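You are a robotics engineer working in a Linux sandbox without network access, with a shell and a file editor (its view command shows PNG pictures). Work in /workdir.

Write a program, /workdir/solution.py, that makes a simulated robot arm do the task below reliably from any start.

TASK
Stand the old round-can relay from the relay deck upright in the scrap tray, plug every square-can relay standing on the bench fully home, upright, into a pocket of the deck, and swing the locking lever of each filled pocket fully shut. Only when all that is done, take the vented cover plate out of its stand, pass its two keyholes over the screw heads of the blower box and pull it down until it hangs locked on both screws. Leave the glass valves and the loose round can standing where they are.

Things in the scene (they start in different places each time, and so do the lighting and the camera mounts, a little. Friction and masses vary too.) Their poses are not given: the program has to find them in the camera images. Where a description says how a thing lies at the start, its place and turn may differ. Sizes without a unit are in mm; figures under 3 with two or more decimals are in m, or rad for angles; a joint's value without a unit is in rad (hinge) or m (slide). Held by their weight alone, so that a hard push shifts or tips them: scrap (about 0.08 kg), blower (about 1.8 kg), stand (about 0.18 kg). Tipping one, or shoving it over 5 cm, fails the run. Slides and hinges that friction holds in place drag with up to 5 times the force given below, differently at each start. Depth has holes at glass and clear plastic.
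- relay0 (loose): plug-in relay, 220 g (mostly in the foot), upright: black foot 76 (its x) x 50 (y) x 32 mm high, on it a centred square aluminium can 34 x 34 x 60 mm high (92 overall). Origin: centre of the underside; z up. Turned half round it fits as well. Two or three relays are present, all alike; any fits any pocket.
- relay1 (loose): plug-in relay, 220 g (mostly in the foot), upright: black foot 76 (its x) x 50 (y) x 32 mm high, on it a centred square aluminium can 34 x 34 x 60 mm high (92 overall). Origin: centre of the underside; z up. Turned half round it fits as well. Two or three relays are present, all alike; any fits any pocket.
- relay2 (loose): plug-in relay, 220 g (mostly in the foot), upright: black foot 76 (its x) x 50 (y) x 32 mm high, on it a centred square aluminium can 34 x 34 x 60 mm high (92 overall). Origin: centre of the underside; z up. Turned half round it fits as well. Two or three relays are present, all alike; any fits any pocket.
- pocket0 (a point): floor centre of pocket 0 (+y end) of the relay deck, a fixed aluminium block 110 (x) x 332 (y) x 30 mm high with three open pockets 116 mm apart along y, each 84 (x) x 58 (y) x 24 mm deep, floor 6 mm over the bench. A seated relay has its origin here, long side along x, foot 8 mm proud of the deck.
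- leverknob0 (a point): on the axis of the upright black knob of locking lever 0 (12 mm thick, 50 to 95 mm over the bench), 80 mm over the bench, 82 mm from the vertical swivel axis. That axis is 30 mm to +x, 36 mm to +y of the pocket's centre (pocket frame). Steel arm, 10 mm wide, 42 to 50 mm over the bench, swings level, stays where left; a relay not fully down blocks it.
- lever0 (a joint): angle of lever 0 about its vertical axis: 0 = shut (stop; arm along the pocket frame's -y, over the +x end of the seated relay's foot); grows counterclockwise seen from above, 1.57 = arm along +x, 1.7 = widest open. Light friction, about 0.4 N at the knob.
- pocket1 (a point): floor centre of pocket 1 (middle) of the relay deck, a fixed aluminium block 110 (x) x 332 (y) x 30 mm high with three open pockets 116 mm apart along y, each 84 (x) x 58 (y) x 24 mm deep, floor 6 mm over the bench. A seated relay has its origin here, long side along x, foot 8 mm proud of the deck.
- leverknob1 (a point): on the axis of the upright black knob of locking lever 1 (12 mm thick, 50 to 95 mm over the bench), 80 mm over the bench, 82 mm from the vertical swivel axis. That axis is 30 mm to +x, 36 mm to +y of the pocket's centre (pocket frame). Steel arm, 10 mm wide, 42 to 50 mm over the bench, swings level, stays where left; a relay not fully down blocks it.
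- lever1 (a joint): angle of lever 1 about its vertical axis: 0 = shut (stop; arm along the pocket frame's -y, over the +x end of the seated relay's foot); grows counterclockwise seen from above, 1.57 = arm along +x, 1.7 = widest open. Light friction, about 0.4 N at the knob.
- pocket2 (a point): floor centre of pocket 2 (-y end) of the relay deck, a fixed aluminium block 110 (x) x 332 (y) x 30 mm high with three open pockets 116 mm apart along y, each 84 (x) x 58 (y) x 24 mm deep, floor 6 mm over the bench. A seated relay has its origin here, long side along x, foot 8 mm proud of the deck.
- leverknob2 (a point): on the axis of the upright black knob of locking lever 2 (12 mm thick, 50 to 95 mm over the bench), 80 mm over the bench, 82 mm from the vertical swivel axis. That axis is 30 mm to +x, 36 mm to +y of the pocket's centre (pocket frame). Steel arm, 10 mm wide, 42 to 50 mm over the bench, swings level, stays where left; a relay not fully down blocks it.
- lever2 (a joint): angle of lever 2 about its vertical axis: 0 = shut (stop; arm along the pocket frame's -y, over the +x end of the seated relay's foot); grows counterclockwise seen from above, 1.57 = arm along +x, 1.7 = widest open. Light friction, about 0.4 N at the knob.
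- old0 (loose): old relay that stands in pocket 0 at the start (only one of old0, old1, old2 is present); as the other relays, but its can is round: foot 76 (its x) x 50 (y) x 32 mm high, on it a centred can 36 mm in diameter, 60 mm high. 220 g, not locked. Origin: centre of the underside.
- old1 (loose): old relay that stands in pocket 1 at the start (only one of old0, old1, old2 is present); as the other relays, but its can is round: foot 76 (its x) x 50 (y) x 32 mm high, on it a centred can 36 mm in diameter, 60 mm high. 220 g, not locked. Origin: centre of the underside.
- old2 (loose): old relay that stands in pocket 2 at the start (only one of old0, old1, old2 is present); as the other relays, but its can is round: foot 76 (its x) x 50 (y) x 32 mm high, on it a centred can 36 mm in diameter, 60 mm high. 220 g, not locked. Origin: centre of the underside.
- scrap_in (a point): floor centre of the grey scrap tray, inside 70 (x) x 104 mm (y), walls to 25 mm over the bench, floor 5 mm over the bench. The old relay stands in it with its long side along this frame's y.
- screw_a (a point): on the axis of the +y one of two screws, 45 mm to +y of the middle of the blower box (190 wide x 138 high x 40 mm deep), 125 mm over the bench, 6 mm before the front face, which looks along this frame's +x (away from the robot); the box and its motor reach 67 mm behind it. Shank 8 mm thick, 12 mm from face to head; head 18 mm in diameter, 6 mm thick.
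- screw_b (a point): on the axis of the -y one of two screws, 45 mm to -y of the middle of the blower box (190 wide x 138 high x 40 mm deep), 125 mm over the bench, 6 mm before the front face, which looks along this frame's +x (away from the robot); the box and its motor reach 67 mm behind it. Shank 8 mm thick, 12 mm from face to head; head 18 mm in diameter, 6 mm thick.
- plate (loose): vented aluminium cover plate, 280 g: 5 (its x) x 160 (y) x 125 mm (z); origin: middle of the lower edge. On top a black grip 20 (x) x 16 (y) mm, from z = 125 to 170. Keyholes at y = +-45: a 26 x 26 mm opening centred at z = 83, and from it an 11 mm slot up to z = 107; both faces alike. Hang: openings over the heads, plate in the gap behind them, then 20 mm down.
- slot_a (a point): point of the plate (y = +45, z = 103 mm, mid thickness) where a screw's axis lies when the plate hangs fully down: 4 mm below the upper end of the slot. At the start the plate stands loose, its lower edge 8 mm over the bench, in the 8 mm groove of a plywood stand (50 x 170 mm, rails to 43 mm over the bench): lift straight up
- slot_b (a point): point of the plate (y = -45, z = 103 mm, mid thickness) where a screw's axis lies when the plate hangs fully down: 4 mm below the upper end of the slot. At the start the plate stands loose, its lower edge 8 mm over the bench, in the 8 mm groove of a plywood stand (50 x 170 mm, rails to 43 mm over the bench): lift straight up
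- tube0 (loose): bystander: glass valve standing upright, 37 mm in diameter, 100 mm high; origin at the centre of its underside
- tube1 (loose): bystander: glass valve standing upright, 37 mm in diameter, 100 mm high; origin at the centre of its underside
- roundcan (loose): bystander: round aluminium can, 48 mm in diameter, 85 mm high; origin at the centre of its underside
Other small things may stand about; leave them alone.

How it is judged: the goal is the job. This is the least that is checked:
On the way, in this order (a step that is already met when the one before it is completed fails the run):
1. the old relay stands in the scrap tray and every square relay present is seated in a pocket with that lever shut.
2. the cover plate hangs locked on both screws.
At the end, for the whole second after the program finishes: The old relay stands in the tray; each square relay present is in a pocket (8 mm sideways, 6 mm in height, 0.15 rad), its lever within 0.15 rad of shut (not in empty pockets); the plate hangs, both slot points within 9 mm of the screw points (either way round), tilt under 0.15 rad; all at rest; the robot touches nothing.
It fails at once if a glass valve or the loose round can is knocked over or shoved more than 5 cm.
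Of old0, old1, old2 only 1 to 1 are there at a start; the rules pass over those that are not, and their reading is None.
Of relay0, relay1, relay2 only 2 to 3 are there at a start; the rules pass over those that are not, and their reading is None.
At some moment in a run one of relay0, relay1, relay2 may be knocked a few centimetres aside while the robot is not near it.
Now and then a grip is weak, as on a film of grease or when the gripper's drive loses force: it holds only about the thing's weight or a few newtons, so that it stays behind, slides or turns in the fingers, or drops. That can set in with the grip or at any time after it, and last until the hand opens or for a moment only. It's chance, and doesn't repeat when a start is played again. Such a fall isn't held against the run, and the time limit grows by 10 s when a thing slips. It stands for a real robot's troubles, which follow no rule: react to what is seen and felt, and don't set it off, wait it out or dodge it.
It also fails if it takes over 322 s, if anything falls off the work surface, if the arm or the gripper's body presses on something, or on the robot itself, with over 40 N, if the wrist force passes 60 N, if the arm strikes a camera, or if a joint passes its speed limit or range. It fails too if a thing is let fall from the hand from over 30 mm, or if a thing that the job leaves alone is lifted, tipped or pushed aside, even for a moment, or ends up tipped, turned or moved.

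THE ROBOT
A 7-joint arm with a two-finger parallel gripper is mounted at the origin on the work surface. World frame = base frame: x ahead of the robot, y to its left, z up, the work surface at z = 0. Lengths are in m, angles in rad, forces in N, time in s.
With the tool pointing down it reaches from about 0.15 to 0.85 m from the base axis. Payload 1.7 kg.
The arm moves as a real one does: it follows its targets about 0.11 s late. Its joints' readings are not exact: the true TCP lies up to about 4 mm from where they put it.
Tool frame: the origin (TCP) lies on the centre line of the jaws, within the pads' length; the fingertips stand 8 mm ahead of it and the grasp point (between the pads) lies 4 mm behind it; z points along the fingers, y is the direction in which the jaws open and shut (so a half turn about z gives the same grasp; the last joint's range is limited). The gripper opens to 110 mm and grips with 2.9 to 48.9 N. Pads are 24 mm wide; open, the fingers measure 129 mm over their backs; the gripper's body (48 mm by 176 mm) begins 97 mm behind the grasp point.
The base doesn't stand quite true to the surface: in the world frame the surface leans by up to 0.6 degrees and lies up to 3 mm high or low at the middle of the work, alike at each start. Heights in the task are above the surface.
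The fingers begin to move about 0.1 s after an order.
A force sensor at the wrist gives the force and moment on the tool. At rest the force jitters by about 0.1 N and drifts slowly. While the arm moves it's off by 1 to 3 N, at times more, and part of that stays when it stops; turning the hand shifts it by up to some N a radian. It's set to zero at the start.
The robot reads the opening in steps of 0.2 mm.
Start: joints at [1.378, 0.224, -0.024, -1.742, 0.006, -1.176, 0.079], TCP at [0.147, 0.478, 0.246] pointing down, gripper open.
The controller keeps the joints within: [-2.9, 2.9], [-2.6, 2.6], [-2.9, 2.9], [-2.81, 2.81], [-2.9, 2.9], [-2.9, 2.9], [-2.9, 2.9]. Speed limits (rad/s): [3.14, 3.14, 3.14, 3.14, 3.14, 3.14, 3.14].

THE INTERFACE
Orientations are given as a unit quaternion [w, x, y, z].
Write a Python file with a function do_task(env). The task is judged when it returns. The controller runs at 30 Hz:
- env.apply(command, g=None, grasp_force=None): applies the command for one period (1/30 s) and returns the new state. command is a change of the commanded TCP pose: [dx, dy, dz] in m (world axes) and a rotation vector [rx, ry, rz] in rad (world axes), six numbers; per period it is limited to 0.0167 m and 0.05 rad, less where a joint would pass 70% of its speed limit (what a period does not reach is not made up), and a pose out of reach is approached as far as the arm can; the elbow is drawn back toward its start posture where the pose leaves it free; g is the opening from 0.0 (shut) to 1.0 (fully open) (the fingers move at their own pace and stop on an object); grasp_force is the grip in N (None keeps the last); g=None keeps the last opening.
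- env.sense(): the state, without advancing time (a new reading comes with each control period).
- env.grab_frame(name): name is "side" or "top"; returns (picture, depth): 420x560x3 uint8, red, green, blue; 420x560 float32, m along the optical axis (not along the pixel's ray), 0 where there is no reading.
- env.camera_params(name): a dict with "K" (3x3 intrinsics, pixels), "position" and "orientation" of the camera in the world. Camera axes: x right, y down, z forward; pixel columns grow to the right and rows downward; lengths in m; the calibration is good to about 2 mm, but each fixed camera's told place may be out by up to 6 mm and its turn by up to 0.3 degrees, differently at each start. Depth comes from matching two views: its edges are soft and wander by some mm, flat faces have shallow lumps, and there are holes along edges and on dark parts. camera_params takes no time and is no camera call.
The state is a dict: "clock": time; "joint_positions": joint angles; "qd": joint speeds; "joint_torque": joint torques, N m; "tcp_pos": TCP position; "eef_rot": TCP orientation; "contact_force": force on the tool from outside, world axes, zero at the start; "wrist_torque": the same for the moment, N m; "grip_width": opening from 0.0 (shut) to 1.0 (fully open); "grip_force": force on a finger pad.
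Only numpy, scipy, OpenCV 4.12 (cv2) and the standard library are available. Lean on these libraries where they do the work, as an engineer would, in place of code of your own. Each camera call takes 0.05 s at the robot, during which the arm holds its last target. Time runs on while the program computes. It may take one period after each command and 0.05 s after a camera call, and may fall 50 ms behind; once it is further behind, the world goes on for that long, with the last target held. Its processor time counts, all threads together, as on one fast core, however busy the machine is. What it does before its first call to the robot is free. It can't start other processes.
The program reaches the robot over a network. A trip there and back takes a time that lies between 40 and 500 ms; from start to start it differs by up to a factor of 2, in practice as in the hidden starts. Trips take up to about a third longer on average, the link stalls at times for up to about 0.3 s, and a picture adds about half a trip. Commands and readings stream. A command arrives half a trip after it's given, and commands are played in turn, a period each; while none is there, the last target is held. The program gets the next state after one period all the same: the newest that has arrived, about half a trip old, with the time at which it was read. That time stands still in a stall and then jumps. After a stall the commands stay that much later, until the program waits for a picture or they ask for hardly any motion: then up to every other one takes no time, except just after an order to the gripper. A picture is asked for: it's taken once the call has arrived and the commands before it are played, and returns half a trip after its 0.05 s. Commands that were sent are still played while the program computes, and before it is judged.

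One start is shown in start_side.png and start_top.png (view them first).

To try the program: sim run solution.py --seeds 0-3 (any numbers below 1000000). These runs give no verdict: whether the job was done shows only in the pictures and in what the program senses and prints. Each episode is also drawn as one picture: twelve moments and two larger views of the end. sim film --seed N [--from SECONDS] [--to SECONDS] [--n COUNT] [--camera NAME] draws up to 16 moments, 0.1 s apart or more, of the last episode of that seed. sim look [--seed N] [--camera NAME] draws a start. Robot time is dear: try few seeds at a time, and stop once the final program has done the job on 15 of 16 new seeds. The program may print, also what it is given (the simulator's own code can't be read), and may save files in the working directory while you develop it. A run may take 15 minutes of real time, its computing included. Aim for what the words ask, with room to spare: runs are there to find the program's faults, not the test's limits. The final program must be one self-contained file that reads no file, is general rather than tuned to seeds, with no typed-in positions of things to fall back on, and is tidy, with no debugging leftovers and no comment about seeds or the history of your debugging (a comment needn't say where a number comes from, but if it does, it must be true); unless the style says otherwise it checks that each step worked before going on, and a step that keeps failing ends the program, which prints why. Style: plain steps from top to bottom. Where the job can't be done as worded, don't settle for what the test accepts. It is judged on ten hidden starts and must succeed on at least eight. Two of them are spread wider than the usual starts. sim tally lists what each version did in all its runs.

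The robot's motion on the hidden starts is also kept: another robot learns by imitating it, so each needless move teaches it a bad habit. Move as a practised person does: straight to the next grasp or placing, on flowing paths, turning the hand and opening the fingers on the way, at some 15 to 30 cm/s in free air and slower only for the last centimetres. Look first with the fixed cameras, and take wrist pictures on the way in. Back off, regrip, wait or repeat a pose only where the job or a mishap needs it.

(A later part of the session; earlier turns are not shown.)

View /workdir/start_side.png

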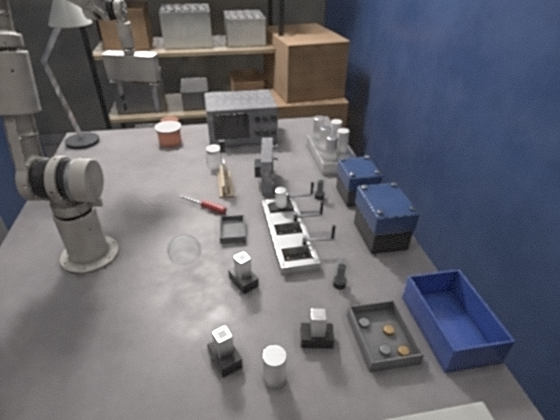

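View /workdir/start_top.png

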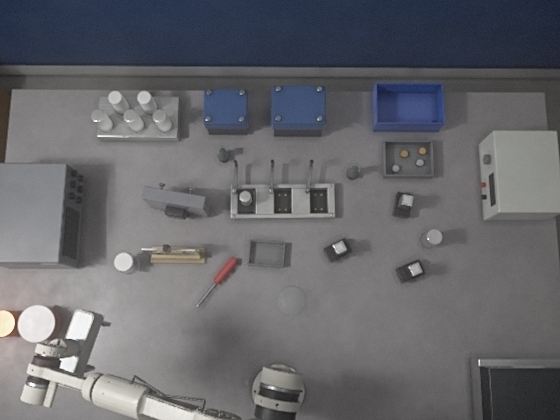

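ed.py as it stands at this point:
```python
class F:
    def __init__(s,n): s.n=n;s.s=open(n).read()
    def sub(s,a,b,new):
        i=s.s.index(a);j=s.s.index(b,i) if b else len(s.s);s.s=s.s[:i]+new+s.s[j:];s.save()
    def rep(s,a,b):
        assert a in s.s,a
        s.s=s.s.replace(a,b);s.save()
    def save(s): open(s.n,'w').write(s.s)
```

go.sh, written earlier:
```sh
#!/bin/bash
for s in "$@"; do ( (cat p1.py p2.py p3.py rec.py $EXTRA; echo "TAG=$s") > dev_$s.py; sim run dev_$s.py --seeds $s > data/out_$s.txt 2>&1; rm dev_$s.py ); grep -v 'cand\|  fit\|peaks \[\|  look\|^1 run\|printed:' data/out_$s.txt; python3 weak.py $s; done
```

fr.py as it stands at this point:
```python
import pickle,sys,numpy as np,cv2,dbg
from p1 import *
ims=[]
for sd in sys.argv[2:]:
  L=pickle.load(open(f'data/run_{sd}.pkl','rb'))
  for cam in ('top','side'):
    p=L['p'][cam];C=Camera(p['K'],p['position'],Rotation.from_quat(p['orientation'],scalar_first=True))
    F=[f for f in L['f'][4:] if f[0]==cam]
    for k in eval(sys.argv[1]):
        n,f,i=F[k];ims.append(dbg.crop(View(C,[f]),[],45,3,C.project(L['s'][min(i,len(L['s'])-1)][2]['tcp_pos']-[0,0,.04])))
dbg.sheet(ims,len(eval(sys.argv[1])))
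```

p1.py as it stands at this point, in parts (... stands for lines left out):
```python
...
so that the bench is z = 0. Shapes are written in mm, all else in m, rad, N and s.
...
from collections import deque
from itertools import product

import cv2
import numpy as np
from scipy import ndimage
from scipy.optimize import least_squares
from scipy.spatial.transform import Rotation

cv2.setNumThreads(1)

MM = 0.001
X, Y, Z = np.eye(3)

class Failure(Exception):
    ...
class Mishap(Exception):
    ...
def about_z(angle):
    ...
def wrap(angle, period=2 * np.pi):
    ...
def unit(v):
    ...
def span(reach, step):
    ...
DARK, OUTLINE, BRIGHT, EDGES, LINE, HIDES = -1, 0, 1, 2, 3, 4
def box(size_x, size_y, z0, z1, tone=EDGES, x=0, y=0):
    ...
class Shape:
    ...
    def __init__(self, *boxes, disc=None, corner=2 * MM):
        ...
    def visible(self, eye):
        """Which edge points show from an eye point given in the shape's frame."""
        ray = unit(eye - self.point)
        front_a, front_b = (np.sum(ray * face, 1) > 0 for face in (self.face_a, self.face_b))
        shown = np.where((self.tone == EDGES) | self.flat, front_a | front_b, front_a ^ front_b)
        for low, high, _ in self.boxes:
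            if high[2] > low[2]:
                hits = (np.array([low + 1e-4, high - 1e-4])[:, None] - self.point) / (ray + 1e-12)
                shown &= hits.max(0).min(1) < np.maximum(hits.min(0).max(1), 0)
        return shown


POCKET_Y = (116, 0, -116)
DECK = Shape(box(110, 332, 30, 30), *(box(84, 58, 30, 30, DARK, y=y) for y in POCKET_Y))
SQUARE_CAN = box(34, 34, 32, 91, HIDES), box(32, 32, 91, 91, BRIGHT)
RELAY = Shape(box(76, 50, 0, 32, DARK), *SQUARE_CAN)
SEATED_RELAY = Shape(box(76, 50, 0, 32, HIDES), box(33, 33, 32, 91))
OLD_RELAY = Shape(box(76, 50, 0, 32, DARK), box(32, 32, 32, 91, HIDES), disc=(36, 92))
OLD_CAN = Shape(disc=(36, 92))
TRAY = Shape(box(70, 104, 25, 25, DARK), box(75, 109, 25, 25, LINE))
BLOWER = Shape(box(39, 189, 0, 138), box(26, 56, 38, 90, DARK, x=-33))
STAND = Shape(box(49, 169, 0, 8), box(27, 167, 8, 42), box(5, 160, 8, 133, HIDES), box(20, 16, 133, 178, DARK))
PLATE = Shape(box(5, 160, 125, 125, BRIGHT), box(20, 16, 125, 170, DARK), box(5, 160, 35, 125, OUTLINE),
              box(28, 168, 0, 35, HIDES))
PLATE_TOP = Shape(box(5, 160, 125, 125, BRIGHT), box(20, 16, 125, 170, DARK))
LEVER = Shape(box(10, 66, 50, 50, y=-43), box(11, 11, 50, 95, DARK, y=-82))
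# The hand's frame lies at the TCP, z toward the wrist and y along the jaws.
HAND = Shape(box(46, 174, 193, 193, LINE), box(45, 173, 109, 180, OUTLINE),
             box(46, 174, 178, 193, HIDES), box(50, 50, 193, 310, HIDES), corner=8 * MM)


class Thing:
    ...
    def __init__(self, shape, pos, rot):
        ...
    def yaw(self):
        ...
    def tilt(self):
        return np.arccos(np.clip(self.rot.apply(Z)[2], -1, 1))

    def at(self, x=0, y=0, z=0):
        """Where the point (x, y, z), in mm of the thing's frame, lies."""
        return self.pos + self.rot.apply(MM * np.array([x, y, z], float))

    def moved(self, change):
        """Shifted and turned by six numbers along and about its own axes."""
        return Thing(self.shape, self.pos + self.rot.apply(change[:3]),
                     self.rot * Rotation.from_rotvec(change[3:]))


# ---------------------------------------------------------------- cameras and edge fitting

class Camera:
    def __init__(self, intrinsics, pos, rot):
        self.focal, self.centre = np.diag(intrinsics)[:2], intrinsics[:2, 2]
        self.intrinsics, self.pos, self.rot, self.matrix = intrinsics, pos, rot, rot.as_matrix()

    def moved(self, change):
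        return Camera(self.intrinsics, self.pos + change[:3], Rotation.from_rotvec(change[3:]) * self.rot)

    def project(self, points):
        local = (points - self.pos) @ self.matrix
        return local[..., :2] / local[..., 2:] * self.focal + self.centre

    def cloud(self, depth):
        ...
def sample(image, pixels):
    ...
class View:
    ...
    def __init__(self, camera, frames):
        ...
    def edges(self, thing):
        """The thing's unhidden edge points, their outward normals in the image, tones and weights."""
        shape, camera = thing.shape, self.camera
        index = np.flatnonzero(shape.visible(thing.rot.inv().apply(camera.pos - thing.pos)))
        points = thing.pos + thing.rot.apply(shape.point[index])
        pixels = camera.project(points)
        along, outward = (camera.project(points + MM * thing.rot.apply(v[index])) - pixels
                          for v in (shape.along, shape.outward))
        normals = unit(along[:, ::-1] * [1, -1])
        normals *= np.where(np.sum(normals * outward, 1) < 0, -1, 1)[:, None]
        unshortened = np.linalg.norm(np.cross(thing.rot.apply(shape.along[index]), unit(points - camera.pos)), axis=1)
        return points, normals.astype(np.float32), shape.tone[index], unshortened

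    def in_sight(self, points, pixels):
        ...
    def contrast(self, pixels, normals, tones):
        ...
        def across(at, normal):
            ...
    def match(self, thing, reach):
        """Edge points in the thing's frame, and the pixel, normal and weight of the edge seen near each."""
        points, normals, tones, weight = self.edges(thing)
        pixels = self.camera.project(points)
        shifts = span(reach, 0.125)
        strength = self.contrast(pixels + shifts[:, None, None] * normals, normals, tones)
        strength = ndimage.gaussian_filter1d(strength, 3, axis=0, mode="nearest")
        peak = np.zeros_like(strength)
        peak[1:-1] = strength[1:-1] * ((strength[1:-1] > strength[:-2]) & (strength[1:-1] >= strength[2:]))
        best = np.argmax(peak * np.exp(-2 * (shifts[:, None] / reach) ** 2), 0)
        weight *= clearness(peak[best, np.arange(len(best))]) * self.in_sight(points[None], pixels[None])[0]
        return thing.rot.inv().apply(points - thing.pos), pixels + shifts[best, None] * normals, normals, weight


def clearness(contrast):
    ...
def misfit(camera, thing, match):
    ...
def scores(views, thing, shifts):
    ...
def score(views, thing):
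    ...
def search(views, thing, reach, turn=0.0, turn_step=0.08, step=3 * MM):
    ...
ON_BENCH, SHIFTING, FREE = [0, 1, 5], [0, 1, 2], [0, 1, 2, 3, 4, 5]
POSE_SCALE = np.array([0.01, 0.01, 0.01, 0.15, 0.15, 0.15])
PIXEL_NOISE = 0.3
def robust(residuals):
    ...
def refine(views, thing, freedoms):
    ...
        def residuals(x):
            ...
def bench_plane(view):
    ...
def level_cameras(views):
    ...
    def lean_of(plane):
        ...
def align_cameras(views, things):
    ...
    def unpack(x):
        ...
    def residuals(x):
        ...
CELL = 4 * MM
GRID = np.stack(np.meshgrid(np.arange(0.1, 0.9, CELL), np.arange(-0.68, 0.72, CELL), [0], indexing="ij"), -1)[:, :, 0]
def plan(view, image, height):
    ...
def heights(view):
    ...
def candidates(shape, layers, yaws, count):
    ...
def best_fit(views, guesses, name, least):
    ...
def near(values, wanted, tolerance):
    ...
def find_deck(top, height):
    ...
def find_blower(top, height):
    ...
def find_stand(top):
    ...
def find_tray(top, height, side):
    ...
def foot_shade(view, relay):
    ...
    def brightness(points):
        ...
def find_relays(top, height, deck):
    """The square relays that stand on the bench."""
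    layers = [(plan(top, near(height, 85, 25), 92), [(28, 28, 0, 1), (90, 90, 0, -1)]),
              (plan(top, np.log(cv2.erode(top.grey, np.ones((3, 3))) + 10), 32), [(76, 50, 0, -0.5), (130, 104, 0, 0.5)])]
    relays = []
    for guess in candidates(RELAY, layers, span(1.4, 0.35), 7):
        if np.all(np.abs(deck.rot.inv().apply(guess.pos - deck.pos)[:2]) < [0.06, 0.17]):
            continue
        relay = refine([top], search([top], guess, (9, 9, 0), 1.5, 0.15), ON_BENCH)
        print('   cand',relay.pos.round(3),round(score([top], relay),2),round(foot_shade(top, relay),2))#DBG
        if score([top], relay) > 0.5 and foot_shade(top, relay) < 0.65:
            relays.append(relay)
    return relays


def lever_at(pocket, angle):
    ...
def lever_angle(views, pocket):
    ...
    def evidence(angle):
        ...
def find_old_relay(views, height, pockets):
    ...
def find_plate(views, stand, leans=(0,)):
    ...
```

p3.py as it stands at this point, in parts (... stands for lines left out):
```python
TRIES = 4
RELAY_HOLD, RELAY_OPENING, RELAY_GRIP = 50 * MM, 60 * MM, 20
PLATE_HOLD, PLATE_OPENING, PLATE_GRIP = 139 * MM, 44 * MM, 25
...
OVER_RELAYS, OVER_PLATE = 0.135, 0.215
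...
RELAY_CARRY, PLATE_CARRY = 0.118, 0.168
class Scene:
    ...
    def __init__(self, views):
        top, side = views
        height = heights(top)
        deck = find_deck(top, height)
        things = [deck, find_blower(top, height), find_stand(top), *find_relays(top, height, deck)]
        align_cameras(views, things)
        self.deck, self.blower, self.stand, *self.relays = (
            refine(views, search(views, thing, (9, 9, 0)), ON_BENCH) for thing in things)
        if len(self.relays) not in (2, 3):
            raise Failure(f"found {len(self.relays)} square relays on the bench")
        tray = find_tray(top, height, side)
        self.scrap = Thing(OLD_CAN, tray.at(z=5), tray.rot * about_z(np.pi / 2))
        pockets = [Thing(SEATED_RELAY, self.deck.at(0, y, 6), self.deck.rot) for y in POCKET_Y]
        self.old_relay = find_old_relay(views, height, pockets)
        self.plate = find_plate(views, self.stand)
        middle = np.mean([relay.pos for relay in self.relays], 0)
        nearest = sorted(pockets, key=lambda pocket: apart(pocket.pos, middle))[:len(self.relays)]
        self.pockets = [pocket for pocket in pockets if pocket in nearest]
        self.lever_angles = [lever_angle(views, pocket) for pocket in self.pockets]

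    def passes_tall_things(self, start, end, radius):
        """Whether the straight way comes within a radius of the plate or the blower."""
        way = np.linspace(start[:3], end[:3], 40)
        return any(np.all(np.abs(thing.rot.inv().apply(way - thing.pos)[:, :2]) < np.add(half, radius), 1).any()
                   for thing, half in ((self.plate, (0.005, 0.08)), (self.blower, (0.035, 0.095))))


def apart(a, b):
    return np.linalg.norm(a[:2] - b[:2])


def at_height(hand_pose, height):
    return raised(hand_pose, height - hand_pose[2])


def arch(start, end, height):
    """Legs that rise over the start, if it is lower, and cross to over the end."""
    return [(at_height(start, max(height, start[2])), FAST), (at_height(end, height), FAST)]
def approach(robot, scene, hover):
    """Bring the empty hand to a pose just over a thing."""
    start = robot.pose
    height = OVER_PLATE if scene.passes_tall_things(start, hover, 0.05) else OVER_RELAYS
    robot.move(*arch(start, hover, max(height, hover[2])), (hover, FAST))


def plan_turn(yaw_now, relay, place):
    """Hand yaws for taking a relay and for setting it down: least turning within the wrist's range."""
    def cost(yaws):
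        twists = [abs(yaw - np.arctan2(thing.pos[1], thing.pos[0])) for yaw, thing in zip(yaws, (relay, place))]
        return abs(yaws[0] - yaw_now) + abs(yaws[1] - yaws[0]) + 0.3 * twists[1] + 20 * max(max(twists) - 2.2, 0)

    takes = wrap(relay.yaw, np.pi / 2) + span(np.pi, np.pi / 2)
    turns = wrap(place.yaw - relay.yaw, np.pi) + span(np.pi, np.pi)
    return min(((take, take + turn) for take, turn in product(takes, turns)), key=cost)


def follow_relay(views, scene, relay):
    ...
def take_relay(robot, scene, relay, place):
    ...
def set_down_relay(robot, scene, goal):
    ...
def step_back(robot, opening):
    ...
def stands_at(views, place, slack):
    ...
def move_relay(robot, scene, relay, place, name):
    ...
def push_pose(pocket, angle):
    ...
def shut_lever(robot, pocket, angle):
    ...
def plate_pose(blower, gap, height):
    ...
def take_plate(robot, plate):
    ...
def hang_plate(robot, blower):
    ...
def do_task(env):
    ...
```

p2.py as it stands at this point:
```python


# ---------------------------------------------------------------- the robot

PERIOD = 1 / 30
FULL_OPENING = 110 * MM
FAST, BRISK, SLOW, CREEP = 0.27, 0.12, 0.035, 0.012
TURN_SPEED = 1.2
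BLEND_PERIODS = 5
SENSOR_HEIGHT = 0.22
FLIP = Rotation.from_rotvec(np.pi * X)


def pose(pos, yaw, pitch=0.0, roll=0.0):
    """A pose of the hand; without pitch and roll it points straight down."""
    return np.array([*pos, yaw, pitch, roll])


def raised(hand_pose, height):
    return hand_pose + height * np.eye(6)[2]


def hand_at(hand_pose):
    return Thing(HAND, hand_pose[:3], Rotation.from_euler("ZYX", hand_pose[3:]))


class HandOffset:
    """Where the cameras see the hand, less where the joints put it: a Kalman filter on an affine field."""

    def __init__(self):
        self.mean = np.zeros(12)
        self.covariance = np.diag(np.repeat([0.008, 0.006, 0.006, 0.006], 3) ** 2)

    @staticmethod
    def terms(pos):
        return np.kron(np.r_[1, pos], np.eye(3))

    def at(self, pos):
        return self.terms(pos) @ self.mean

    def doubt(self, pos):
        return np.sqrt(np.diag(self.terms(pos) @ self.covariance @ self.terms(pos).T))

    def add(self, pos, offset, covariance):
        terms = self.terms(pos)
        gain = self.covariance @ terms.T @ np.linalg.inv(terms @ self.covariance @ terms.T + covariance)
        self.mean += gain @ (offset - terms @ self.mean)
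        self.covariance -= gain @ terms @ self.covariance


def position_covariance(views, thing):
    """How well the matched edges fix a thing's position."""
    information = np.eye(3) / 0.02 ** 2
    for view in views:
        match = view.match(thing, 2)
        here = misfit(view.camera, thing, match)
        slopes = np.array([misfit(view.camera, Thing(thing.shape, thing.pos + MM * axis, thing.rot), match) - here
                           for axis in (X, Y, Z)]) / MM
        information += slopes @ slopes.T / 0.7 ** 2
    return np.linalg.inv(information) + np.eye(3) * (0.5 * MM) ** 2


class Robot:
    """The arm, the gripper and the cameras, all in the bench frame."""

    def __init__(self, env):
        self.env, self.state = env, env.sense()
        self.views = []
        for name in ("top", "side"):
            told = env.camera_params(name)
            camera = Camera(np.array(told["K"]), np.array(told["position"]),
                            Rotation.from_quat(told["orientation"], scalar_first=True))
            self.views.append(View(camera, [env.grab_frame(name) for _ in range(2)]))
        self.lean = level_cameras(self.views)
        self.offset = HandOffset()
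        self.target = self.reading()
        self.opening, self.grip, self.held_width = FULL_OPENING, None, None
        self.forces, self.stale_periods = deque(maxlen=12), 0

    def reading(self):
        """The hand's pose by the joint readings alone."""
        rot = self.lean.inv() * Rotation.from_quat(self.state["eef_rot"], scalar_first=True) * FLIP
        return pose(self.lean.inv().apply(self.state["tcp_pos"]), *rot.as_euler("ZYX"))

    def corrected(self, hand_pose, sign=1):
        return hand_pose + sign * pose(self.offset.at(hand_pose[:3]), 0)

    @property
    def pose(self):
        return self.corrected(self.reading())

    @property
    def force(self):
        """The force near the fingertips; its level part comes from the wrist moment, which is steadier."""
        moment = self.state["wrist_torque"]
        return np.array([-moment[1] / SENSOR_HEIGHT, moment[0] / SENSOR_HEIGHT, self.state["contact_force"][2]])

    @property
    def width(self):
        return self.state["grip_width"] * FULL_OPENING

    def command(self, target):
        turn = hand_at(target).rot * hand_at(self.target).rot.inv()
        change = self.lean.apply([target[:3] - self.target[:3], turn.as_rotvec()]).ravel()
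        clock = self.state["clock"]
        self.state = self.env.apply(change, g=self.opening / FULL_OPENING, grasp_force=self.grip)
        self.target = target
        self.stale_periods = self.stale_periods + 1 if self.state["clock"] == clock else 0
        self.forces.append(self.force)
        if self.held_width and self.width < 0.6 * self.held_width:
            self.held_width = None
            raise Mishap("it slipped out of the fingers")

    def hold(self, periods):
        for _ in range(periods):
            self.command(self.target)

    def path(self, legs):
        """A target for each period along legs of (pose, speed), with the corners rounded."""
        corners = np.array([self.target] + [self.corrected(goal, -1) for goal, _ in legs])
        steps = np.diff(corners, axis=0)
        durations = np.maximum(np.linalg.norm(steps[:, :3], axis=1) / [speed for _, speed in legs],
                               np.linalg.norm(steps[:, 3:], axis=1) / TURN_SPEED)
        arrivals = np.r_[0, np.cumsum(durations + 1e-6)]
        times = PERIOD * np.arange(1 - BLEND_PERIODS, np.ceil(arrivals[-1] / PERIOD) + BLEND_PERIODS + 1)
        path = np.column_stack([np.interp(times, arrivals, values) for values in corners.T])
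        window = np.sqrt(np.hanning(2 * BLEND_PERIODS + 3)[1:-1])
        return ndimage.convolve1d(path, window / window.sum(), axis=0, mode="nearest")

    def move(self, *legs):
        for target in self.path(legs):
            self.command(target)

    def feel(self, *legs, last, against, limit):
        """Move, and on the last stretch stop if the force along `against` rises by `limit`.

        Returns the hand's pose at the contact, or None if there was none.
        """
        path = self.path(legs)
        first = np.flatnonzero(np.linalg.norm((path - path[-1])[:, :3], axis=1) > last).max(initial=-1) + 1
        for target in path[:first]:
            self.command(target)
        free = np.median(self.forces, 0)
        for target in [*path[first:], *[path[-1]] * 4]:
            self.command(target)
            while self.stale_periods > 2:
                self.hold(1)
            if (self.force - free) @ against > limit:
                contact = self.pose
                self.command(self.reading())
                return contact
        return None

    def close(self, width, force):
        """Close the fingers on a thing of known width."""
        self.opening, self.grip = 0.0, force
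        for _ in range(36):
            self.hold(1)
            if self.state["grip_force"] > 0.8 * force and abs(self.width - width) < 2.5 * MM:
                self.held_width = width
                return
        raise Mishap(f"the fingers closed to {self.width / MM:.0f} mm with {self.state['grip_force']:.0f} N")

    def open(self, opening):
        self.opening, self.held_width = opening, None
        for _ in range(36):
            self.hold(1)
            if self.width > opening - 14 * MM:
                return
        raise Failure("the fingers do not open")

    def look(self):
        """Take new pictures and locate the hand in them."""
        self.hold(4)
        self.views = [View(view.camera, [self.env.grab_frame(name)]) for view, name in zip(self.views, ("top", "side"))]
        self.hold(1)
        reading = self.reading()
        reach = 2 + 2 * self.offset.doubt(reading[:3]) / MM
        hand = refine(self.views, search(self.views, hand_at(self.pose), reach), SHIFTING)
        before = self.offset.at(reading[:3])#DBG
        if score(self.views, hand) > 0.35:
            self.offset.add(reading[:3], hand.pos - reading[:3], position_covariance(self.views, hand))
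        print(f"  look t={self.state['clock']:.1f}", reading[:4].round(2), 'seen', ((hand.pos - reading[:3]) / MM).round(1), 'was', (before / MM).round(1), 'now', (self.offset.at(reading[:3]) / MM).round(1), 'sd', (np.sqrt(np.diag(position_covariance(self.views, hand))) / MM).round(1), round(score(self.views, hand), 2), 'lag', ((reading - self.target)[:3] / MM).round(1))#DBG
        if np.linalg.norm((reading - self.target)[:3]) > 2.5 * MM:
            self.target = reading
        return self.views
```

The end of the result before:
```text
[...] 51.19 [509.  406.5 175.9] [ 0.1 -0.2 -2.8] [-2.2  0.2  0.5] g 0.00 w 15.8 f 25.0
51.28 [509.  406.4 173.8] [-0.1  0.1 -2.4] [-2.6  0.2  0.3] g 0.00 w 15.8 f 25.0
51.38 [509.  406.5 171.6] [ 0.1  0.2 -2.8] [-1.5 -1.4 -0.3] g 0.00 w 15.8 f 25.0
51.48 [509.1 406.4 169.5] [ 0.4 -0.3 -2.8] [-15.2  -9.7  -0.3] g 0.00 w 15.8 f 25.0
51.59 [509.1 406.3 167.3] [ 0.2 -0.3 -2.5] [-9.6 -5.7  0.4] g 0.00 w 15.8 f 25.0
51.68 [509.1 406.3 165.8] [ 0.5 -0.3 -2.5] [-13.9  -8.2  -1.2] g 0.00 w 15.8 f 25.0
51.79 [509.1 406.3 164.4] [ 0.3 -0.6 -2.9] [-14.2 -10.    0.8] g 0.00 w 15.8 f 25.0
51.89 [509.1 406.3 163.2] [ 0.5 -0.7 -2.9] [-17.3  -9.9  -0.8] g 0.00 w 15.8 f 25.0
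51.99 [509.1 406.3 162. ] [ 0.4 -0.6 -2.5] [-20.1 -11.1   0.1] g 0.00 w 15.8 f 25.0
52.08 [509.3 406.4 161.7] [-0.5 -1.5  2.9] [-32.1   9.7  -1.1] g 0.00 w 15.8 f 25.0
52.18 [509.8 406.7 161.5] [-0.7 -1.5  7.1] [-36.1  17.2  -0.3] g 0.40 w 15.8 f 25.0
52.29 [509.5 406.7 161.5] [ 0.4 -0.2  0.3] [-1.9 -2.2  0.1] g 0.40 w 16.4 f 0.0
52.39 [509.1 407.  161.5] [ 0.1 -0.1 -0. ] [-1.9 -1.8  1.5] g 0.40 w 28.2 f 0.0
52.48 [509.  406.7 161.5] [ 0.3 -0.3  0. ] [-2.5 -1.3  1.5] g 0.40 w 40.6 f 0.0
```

```bash
cd /workdir; export OMP_NUM_THREADS=1; python3 - <<'E'
import pickle,numpy as np
for sd,t in ((0,30.8),(2,31.3),(4,38.34),(7,40.9)):
    L=[x[2] for x in pickle.load(open(f'data/run_{sd}.pkl','rb'))['s']]
    W=lambda a,b:np.array([np.r_[s['contact_force'],s['wrist_torque']] for s in L if a<s['clock']<b])
    w=W(t-.05,t+.3)-W(t-.9,t-.4).mean(0);w=w[np.argmax(w[:,0])];print(w.round(2),-w[4]/w[0])
from ed import F
f=F('p1.py')
f.rep('''    def moved(self, change):
        """Shifted''','''    def local(self, points):
        return self.rot.inv().apply(points - self.pos)

    def moved(self, change):
        """Shifted''')
f.rep("thing.rot.inv().apply(camera.pos - thing.pos)","thing.local(camera.pos)")
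f.rep("thing.rot.inv().apply(points - thing.pos)","thing.local(points)")
f.rep("deck.rot.inv().apply(guess.pos - deck.pos)","deck.local(guess.pos)")
f.rep('''def span(''','''def apart(a, b):
    """Level distance."""
    return np.linalg.norm(a[..., :2] - b[:2], axis=-1)


def span(''')
f.s+='''

def find_moved_relay(views, relay, others):
    """An upright relay at or near its last pose, or None."""
    seen = refine(views, relay, ON_BENCH)
    print('    follow', round(score(views, seen), 2), (seen.pos - relay.pos) / MM, round(seen.yaw - relay.yaw, 3))#DBG
    if score(views, seen) < 0.48 or apart(seen.pos, relay.pos) > 4 * MM:
        guesses = [relay.moved([x, y, 0, 0, 0, 0]) for x, y in product(span(0.05, 0.05), repeat=2)]
        fits = [search(views, guess, (24, 24, 0), 1.5, 0.15, 4 * MM) for guess in guesses]
        fits = [refine(views, fit, ON_BENCH) for fit in fits if all(apart(fit.pos, o.pos) > 0.04 for o in others)]
        seen = max([seen, *fits], key=lambda fit: score(views, fit))
        print('    KNOCKED', sorted(round(float(score(views, f)), 2) for f in fits), (seen.pos - relay.pos) / MM, seen.yaw - relay.yaw)#DBG
    return seen if score(views, seen) > 0.42 else None


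def new_points(views, first_views, relay, others):
    """The largest clump of depth points that could be the missing relay, and how bright each is."""
    points, shades = [], []
    for view, first in zip(views, first_views):
        cloud = view.camera.cloud(view.depth)
        cloud[..., 2] = heights(view) * MM
        new = (first.depth - view.depth > 0.014) & (np.abs(first.grey - view.grey) > 0.1 * first.grey)
        new |= apart(cloud, relay.pos) < 0.045
        new &= np.all(np.abs(cloud - [0.5, 0, 0.07]) < [0.33, 0.65, 0.06], -1)
        for other in others:
            new &= np.any(np.abs((cloud - other.pos) @ other.rot.as_matrix()) > [0.05, 0.04, 1], -1)
        new &= cv2.dilate(view.depth, np.ones((5, 5))) - view.nearest < 0.07
        points.append(cloud[new])
        shades.append(view.grey[new] / np.median(plan(view, view.grey, 0)))
    points, shades = np.concatenate(points), np.concatenate(shades)
    if len(points) < 60:
        raise Failure("the relay is nowhere to be seen")
    middle = points[np.argmax(KDTree(points).query_ball_point(points, 0.05, return_length=True))]
    clump = np.flatnonzero(apart(points, middle) < 0.09)
    clump = clump[::1 + len(clump) // 250]
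    return points[clump], shades[clump]


def find_fallen_relay(views, first_views, relay, others):
    """A relay in any attitude: foot and can are slid onto the depth points, and the edges pick the best fit."""
    points, shades = new_points(views, first_views, relay, others)
    turns = Rotation.from_euler("ZYZ", [(heading, tilt, spin) for tilt in np.linspace(0, np.pi / 2, 7)
                                        for heading in np.linspace(0, 2 * np.pi, 1 + int(24 * np.sin(tilt)), False)
                                        for spin in np.linspace(0, np.pi, 12, False)])
    dark = (shades < 0.55)[:, None]
    middle, half = MM * np.where(dark, [0, 0, 16], [0, 0, 62]), MM * np.where(dark, [38, 25, 16], [17, 17, 30])
    turned = points @ turns.as_matrix() - middle
    origins = turned.mean(1, keepdims=True)
    for tolerance in np.linspace(0.03, 0.005, 14):
        outside = turned - origins - np.clip(turned - origins, -half, half)
        weight = 1 / (1 + np.sum(outside ** 2, 2, keepdims=True) / tolerance ** 2)
        origins += 2 * np.sum(weight * outside, 1, keepdims=True) / weight.sum(1, keepdims=True)
    guesses = [Thing(relay.shape, turns[i].apply(origins[i, 0]), turns[i]) for i in np.argsort(-weight.sum((1, 2)))[:120]]
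    fits = sorted((search(views, guess, (8, 8, 8), step=4 * MM) for guess in guesses), key=lambda fit: -score(views, fit))
    best = max((refine(views, refine(views, fit, FREE), FREE) for fit in fits[:12]), key=lambda fit: score(views, fit))
    print('    FALLEN', len(points), round(score(views, best), 2), best.pos, best.rot.as_matrix()[2], best.rot.apply(Z))#DBG
    if score(views, best) < 0.42:
        raise Failure("cannot make out how the relay lies")
    return best


def can_stands_at(views, place, slack):
    """Whether depth and edges both show a relay's can at a place, to within a slack in mm sideways."""
    seen = refine(views, search(views, place, (slack, slack, 0)), SHIFTING)
    lid = seen.at(z=90)
    gaps = [sample(view.nearest, view.camera.project(lid[None, None])).item()
            - (lid - view.camera.pos) @ view.camera.matrix[:, 2] for view in views]
    print('    stands', round(score(views, seen), 2), place.local(seen.pos) / MM, np.array(gaps))#DBG
    return (score(views, seen) > 0.4 and any(-0.04 < gap < 0.02 for gap in gaps) and not any(0.035 < gap < 1 for gap in gaps)
            and np.all(np.abs(place.local(seen.pos)) < MM * np.array([slack + 2, slack + 2, 7])))
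'''
f.rep("from scipy.spatial.transform","from scipy.spatial import KDTree\nfrom scipy.spatial.transform")
f=F('p2.py')
f.rep("0.035, 0.012","0.035, 0.009")
f.sub('    @property\n    def force','    @property\n    def width','')
f.rep("self.forces, self.stale_periods = deque(maxlen=12), 0","""self.next_opening = None
        self.wrenches, self.free_wrench, self.stale_periods = deque(maxlen=12), np.zeros(6), 0""")
f.rep("self.forces.append(self.force)",'self.wrenches.append(np.r_[self.state["contact_force"], self.state["wrist_torque"]])')
f.rep("free = np.median(self.forces, 0)","self.free_wrench = np.median(self.wrenches, 0)")
f.rep("(self.force - free) @ against","tip_force(self.wrenches[-1] - self.free_wrench) @ against")
f.rep('''    def command(self, target):
''','''    def command(self, target):
        """One control period. A pending next_opening takes effect once the fingertips are over the cans."""
        if self.next_opening is not None and target[2] > 0.11:
            self.opening, self.next_opening = self.next_opening, None
''')
f.rep('''class HandOffset''','''def tip_force(wrench):
    """The force near the fingertips; its level part comes from the wrist moment, which is steadier."""
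    return np.array([-wrench[4] / SENSOR_HEIGHT, wrench[3] / SENSOR_HEIGHT, wrench[2]])


class HandOffset''')
f.rep('''    def close(''','''    def contact_wrench(self):
        """Force and moment at the peak of the downward contact that feel() just reported."""
        self.hold(4)
        return max(self.wrenches, key=lambda wrench: wrench[2]) - self.free_wrench

    def close(''')
f.rep('''        if np.linalg.norm((reading - self.target)[:3]) > 2.5 * MM:
            self.target = reading
''','''        if np.linalg.norm((reading - self.target) * [1, 1, 1, 0.1, 0.1, 0.1]) > 2.5 * MM:
            self.target = reading
''')
f.rep('''        self.hold(1)
        reading =''','''        for _ in range(15):
            self.hold(1)
            if not self.stale_periods and np.abs(self.state["qd"]).max() < 0.03:
                break
        reading =''')
f.rep('"""Take new pictures and locate the hand in them."""','"""Take new pictures, locate the hand in them, and go on from where the arm has really got to."""')
f=F('p3.py')
f.rep("        top, side = views\n","        top, side = self.first_views = views\n")
f.rep("thing.rot.inv().apply(way - thing.pos)","thing.local(way)")
f.rep("    def passes_tall",'''    def other_relays(self, relay):
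        return [other for other in (self.old_relay, *self.relays) if other is not relay]

    def passes_tall''')
f.sub('def apart','def at_height','')
f.sub('def plan_turn',None,'''def step_back(robot):
    """Clear the cameras' view of where the hand is, and look."""
    start = robot.pose
    away = np.arctan2(start[1], start[0])
    away -= 0.9 * np.sign(away + 0.15)
    clear = pose([0.33 * np.cos(away), 0.33 * np.sin(away), OVER_PLATE + 0.03], np.clip(start[3], away - 2, away + 2))
    robot.move(*arch(start, clear, clear[2]))
    return robot.look()


def plan_grip(robot, scene, relay, place):
    """Hand poses that take a relay by two faces of its can and stand it at a place, with the least turning.

    A relay on its side is gripped at a slant, so that the hand leans about halfway at either end.
    """
    options = []
    for quarter, half in product(range(4), range(2)):
        faces = about_z(quarter * np.pi / 2)
        across, jaw_slope, upward = (relay.rot * faces).as_matrix()[2]
        lean = np.arctan2(across, upward)
        slant = lean - np.clip(lean, -0.75, 0.75)
        hold, grip = RELAY_HOLD / MM + 22 * abs(slant), faces * Rotation.from_rotvec(slant * Y)
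        grasp = pose(relay.at(z=hold), *(relay.rot * grip).as_euler("ZYX"))
        goal = pose(place.at(z=hold), *(place.rot * about_z(half * np.pi) * grip).as_euler("ZYX"))
        twists = [abs(end[3] - np.arctan2(end[1], end[0])) for end in (grasp, goal)]
        cost = abs(grasp[3] - robot.pose[3]) + abs(goal[3] - grasp[3]) + 0.3 * twists[1]
        cost += 20 * max(max(twists) - 2.2, 0) + 60 * max(abs(jaw_slope) - 0.2, 0)
        cost += 8 * scene.passes_tall_things(goal, hand_at(goal).at(z=170), 0.04)
        options.append((cost, grasp, goal))
    return min(options, key=lambda option: option[0])[1:]


def drawn_back(hand_pose, distance):
    return pose(hand_at(hand_pose).at(z=distance / MM), *hand_pose[3:])


def take_relay(robot, scene, relay, place):
    """Grip a relay by its can. Returns the hand pose that stands it at the place."""
    robot.opening = RELAY_OPENING
    grasp, goal = plan_grip(robot, scene, relay, place)
    approach(robot, scene, drawn_back(grasp, 0.067))
    views = robot.look()
    if relay.shape is RELAY and relay.pos[2] < 4 * MM and relay.tilt < 0.1:
        seen = find_moved_relay(views, relay, scene.other_relays(relay))
        if seen is None:
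            raise Mishap("it is no longer where it stood")
        relay.pos, relay.rot = seen.pos, seen.rot
        grasp, goal = plan_grip(robot, scene, relay, place)
    reach_for(robot, grasp, 0.06)
    robot.close(35 * MM, RELAY_GRIP)
    return goal


def reach_for(robot, grasp, depth):
    if robot.feel((drawn_back(grasp, depth), BRISK), (grasp, BRISK), last=depth, against=Z, limit=7) is not None:
        raise Mishap("the fingers met something on the way down")


def set_down_relay(robot, scene, goal):
    """Carry the held relay over, lower it until it meets the floor, and let go."""
    start = robot.pose
    carry = goal[2] + (0.2 if scene.passes_tall_things(start, goal, 0.05) else RELAY_CARRY)
    # An open lever's arm can overhang the pocket's +y corner, so the foot passes it from the -y side.
    aside = goal - pose(scene.deck.rot.apply(5 * MM * Y), 0)
    legs = [(raised(start, 0.035), BRISK), *arch(start, aside, carry), (raised(aside, 0.07), FAST)]
    if max(hand_at(start).tilt, hand_at(goal).tilt) > 0.2:
        robot.move(*legs)
        robot.look()
        legs = legs[-1:]
    legs += [(raised(aside, 0.044), BRISK), (raised(goal, 0.032), BRISK)]
    for _ in range(TRIES):
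        contact = robot.feel(*legs, (raised(goal, 0.003), SLOW), (raised(goal, -0.005), CREEP),
                             last=0.07, against=Z, limit=4.5)
        print('    contact', None if contact is None else (contact - goal)[:3] / MM, robot.state['clock'])#DBG
        on_floor = contact is not None and contact[2] - goal[2] < 15 * MM
        if on_floor or contact is None:
            break
        # Caught on a rim: the moment tells on which side of the foot, and the next try lies away from it.
        wrench = robot.contact_wrench()
        catch = (SENSOR_HEIGHT * tip_force(wrench) - (SENSOR_HEIGHT + RELAY_HOLD) * wrench[:3]) * [1, 1, 0]
        print('    catch', scene.deck.rot.inv().apply(catch) / wrench[2] / MM, wrench)#DBG
        goal = goal - pose(3.5 * MM * unit(catch), 0)
        robot.move((raised(contact, 0.005), SLOW), (at_height(goal, contact[2] + 0.005), SLOW))
        legs = []
    robot.open(RELAY_OPENING)
    if not on_floor:
        raise Mishap("it was not felt to reach the floor")


def find_relay_again(robot, scene, relay, place):
    """After a mishap, update the relay's pose. Returns True if it has ended up in its place."""
    slack = 13 if place is scene.scrap else 5
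    robot.open(RELAY_OPENING)
    here = robot.pose
    robot.move((at_height(here, max(here[2], OVER_RELAYS)), BRISK))
    views = robot.look()
    seen = refine(views, search(views, relay, (6, 6, 0), 0.16), ON_BENCH)
    print('    again', round(score(views, seen), 2), (seen.pos - relay.pos) / MM)#DBG
    if apart(here, relay.pos) > 0.06 or relay.tilt > 0.1 or score(views, seen) < 0.45:
        if can_stands_at(views, place, slack):
            return True
        views = step_back(robot)
        if can_stands_at(views, place, slack):
            return True
        seen = find_fallen_relay(views, scene.first_views, relay, scene.other_relays(relay))
    relay.pos, relay.rot = seen.pos, seen.rot
    return False


def move_relay(robot, scene, relay, place, name):
    for _ in range(TRIES):
        try:
            set_down_relay(robot, scene, take_relay(robot, scene, relay, place))
            break
        except Mishap as mishap:
            print(f"Trouble with {name}: {mishap}")
            print('    MISHAP', robot.state['clock'], robot.pose)#DBG
        if find_relay_again(robot, scene, relay, place):
            break
    else:
        raise Failure(f"{name} could not be put in its place")
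    relay.pos, relay.rot = place.pos, place.rot


def push_pose(pocket, angle):
    """The nearly shut fingers, edge on, touching the back of a lever's knob."""
    facing = pocket.yaw + 0.35 + 0.55 * angle
    return pose(lever_at(pocket, angle).at(0, -82, 72) + about_z(facing).apply(18 * MM * X), facing)


def shut_levers(robot, levers):
    """Sweep each knob of (pocket, angle) to its stop. From +y to -y, each sweep ends beside the next knob."""
    robot.next_opening = 4 * MM
    for number, (pocket, angle) in enumerate(levers):
        behind = push_pose(pocket, angle + 0.25)
        way_in = [] if number else arch(robot.pose, behind, max(robot.pose[2], OVER_RELAYS))
        sweep = [(push_pose(pocket, between), BRISK) for between in np.linspace(angle, 0.16, 10)]
        contact = robot.feel(*way_in, (behind, FAST), *sweep, (push_pose(pocket, 0.02), SLOW),
                             (push_pose(pocket, -0.09), CREEP), last=0.05, against=pocket.rot.apply(X), limit=3.5)
        print('    lever', round(angle, 2), None if contact is None else (contact - push_pose(pocket, 0))[:3] / MM, robot.state['clock'])#DBG
        if contact is None or apart(contact, push_pose(pocket, 0)) > 7 * MM:
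            print("Trouble with a lever: its stop was not felt where it should be")


def deck_is_stocked(views, scene):
    return can_stands_at(views, scene.scrap, 13) and all(can_stands_at(views, pocket, 5) for pocket in scene.pockets)


def lock_relays(robot, scene):
    """Shut the levers, and check the whole deck from over the plate, where the hand goes next."""
    levers = list(zip(scene.pockets, scene.lever_angles))
    for _ in range(TRIES):
        shut_levers(robot, levers)
        off_knob = push_pose(levers[-1][0], 0.08)
        robot.move((off_knob, BRISK), (at_height(off_knob, OVER_RELAYS), FAST), *way_to_plate(off_knob, scene.plate))
        views = robot.look()
        if not deck_is_stocked(views, scene):
            views = step_back(robot)
            if not deck_is_stocked(views, scene):
                raise Failure("a relay is not where it was put")
        levers = [(pocket, angle) for pocket in scene.pockets if (angle := lever_angle(views, pocket)) > 0.1]
        if not levers:
            return
    raise Failure("a lever does not shut")


def way_to_plate(start, plate):
    """Legs that climb on the way and end just over the plate's grip."""
    hover = pose(plate.at(z=192), plate.yaw)
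    crest = hover + (start - hover) * min(0.13 / max(apart(start, hover), MM), 1)
    return [(at_height(crest, OVER_PLATE - 0.01), FAST), (hover, FAST)]


def take_plate(robot, plate):
    legs = way_to_plate(robot.pose, plate)
    if apart(robot.pose, legs[-1][0]) > 0.01:
        robot.move(*legs)
    reach_for(robot, pose(plate.at(z=PLATE_HOLD / MM), *plate.rot.as_euler("ZYX")), 0.05)
    robot.close(16 * MM, PLATE_GRIP)


def pass_over_screws(robot, blower):
    """Carry the plate over the blower and pass its keyholes over the heads. Returns the hand's pose."""
    def holding(gap, height):
        return pose(blower.at(20 + gap, sideways, height) + hold * Z, blower.yaw)

    start, outward, hold, sideways = robot.pose, blower.rot.apply(X), PLATE_HOLD, 0
    robot.move((drawn_back(start, 0.04), BRISK), *arch(start, holding(36, 0), PLATE_CARRY + hold), (holding(29, 42), 0.2))
    robot.look()
    for _ in range(TRIES):
        contact = robot.feel((holding(25, 42), SLOW), (holding(5, 42), GENTLE), last=0.022, against=outward, limit=1.2)
        gap = 5 if contact is None else (contact[:3] - blower.at(20)) @ outward / MM + 3
        print('    in', gap, robot.state['clock'])#DBG
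        if gap < 15:
            return holding(gap, 42)
        # Touching the bench shows how far the plate has slid in the fingers; if it has not, it is off sideways.
        print("Trouble with the plate: it met the screw heads")
        robot.move((holding(29, 42), SLOW))
        contact = robot.feel((holding(29, 4), GENTLE), (holding(29, -8), CREEP), last=0.06, against=Z, limit=3.5)
        if contact is None:
            raise Failure("the bench was not felt under the plate")
        print('    slid', (contact[2] - hold) / MM)#DBG
        if abs(contact[2] - hold) < 2.5 * MM:
            sideways = -4 if sideways > 0 else 4
        hold = contact[2]
        robot.move((holding(29, 42), BRISK))
    raise Failure("the keyholes do not pass over the screw heads")


def pull_plate_down(robot, blower, entered):
    """Lower the plate 20 mm, until the ends of its slots are felt on the screws, and let go."""
    for _ in range(TRIES):
        contact = robot.feel((raised(entered, -0.002), SLOW), (raised(entered, -0.018), GENTLE),
                             (raised(entered, -0.027), CREEP), last=0.024, against=Z, limit=4)
        print('    down', None if contact is None else (contact - entered)[:3] / MM, robot.state['clock'])#DBG
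        if contact is None or contact[2] < entered[2] - 15 * MM:
            break
        # The shanks have met the corners of the slots, which push the plate toward the slots' middle.
        along = blower.rot.apply(Y)
        print('    side', tip_force(robot.contact_wrench()) @ along)#DBG
        entered = entered + pose(2 * MM * np.sign(tip_force(robot.contact_wrench()) @ along) * along, 0)
    robot.open(PLATE_OPENING)


def plate_hangs(views, blower):
    hung = Thing(HUNG_PLATE, blower.at(26, 0, 22), blower.rot)
    seen = refine(views, search(views, hung, (4, 2, 10), step=2 * MM), [0, 2])
    print('    hung', round(score(views, seen), 2), hung.local(seen.pos) / MM, (refine(views, blower, ON_BENCH).pos - blower.pos) / MM)#DBG
    return score(views, seen) > 0.38 and np.abs(hung.local(seen.pos)).max() < 8 * MM


def hang_plate(robot, scene):
    plate = scene.plate
    for _ in range(TRIES):
        try:
            take_plate(robot, plate)
            pull_plate_down(robot, scene.blower, pass_over_screws(robot, scene.blower))
        except Mishap as mishap:
            print(f"Trouble with the plate: {mishap}")
            robot.open(PLATE_OPENING)
        robot.move((at_height(robot.pose, max(robot.pose[2], OVER_PLATE + 0.01)), 0.2))
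        views = robot.look()
        if plate_hangs(views, scene.blower):
            return
        plate = find_plate(views, scene.stand, span(0.08, 0.04))
        print('    plate again', round(score(views, plate), 2), plate.tilt, scene.stand.local(plate.pos))#DBG
        if score(views, plate) < 0.4:
            if plate_hangs(step_back(robot), scene.blower):
                return
            raise Failure("the plate is neither on the screws nor in its stand")
    raise Failure("the plate could not be hung")


def do_task(env):
    try:
        robot = Robot(env)
        scene = Scene(robot.views)

        move_relay(robot, scene, scene.old_relay, scene.scrap, "the old relay")

        waiting = list(scene.relays)
        for pocket in scene.pockets:
            relay = min(waiting, key=lambda relay: apart(relay.pos, robot.pose))
            waiting.remove(relay)
            move_relay(robot, scene, relay, pocket, "a square relay")

        lock_relays(robot, scene)
        hang_plate(robot, scene)
        print(f"Done: the old relay is in the tray, {len(scene.relays)} relays are locked and the plate hangs.")
    except Failure as failure:
        print(f"Stopped: {failure}")
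''')
F('p2.py').rep("FAST, BRISK, SLOW, CREEP = 0.27, 0.12, 0.035, 0.009","FAST, BRISK, SLOW, GENTLE, CREEP = 0.27, 0.12, 0.035, 0.022, 0.009")
F('p1.py').rep("PLATE_TOP = Shape(box(5, 160, 125, 125, BRIGHT), box(20, 16, 125, 170, DARK))","""HUNG_PLATE = Shape(box(5, 160, 125, 125, BRIGHT), box(20, 16, 125, 170, DARK), box(5, 160, 0, 125, OUTLINE),
                   box(40, 190, -22, 116, HIDES, x=-26))""")
E
./go.sh 2 8 9
```

```text
[12.26 -3.03 -8.44 -0.55 -2.47  0.06] 0.20120438593541118
[ 8.97 -0.3  -6.13 -0.08 -1.76  0.04] 0.19619032064741534
[12.93 -2.12 -8.77 -0.38 -2.61  0.06] 0.20183933947702215
[ 7.43 -0.29 -5.88 -0.04 -1.39  0.06] 0.18760500642986122
seed 2: stopped at 36.64 s: the force at the wrist passed 60 N (36.64 s, 1.11 s of it while the program computed)
  peaks (forces smoothed over 0.04 s; joint_speed as a share of its limit): {'wrist_N': 60.51, 'joint_speed': 0.39}
        contact [0.139 0.065 1.437] 10.125
        follow 0.61 [ 0.322 -0.242  0.   ] -0.011
        contact [ 0.282 -0.062 -0.637] 18.5
        follow 0.69 [-0.205 -0.846  0.   ] -0.021
        contact [-0.41  -0.066  0.763] 26.4333
        lever 1.12 [-2.262  0.303  0.5  ] 30.1333
        lever 1.4 [-2.047  0.217  0.571] 33.2667
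        stands 0.85 [ 0.569 -2.357  1.15 ] [-0.021 -0.013]
        stands 0.7 [4.405 0.806 0.087] [-0.02  -0.012]
        stands 0.71 [ 3.252  1.584 -6.866] [-0.025 -0.021]
    Trouble with the plate: the fingers met something on the way down
seed 2 drawn, picture: /workdir/pics/film_23_2.png
seed 8: stopped at 39.28 s: the force at the wrist passed 60 N (39.28 s, 1.18 s of it while the program computed)
  peaks (forces smoothed over 0.04 s; joint_speed as a share of its limit): {'wrist_N': 60.46, 'joint_speed': 0.42}
        contact [0.415 0.103 0.061] 11.3083
        follow 0.6 [0.276 0.961 0.   ] 0.016
        contact [ 0.19  -0.032 -0.009] 18.975
        follow 0.55 [-0.161  0.308  0.   ] -0.0
        contact [ 0.086 -0.022 -0.887] 27.5833
        lever 1.32 [1.16  0.081 0.65 ] 32.6833
        lever 1.36 [0.595 0.016 0.457] 35.4167
        stands 0.8 [-2.596 -0.667 -2.046] [-0.024 -0.023]
        stands 0.77 [1.775 4.474 0.466] [-0.016 -0.02 ]
        stands 0.71 [ 0.444 -2.033 -0.402] [-0.021 -0.024]
seed 8 drawn, picture: /workdir/pics/film_24_8.png
seed 9: stopped at 49.81 s: the force at the wrist passed 60 N (49.81 s, 1.24 s of it while the program computed)
  peaks (forces smoothed over 0.04 s; joint_speed as a share of its limit): {'wrist_N': 62.17, 'joint_speed': 0.4}
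        contact [0.102 0.054 0.371] 10.5
        follow 0.69 [-0.208  1.174  0.   ] -0.032
        contact [ 0.064  0.    -0.131] 18.975
        follow 0.58 [ 1.364 -0.241  0.   ] 0.004
        contact [0.165 0.028 1.064] 27.3333
        follow 0.58 [0.434 0.019 0.   ] 0.0
        contact [ 0.227 -0.049  0.556] 35.4333
        lever 1.4 [-1.53  -0.053  0.402] 39.8
        lever 1.36 [-1.613  0.092  0.372] 42.9
        lever 1.24 [-1.469  0.108  0.396] 45.8333
        stands 0.86 [ 1.75   0.852 -1.848] [-0.018 -0.023]
        stands 0.69 [1.918 1.068 0.555] [-0.017 -0.014]
        stands 0.73 [-3.305  4.136  0.429] [-0.034 -0.022]
        stands 0.69 [3.516 0.723 0.829] [-0.023 -0.017]
    Trouble with the plate: the fingers met something on the way down
seed 9 drawn, picture: /workdir/pics/film_25_9.png
```

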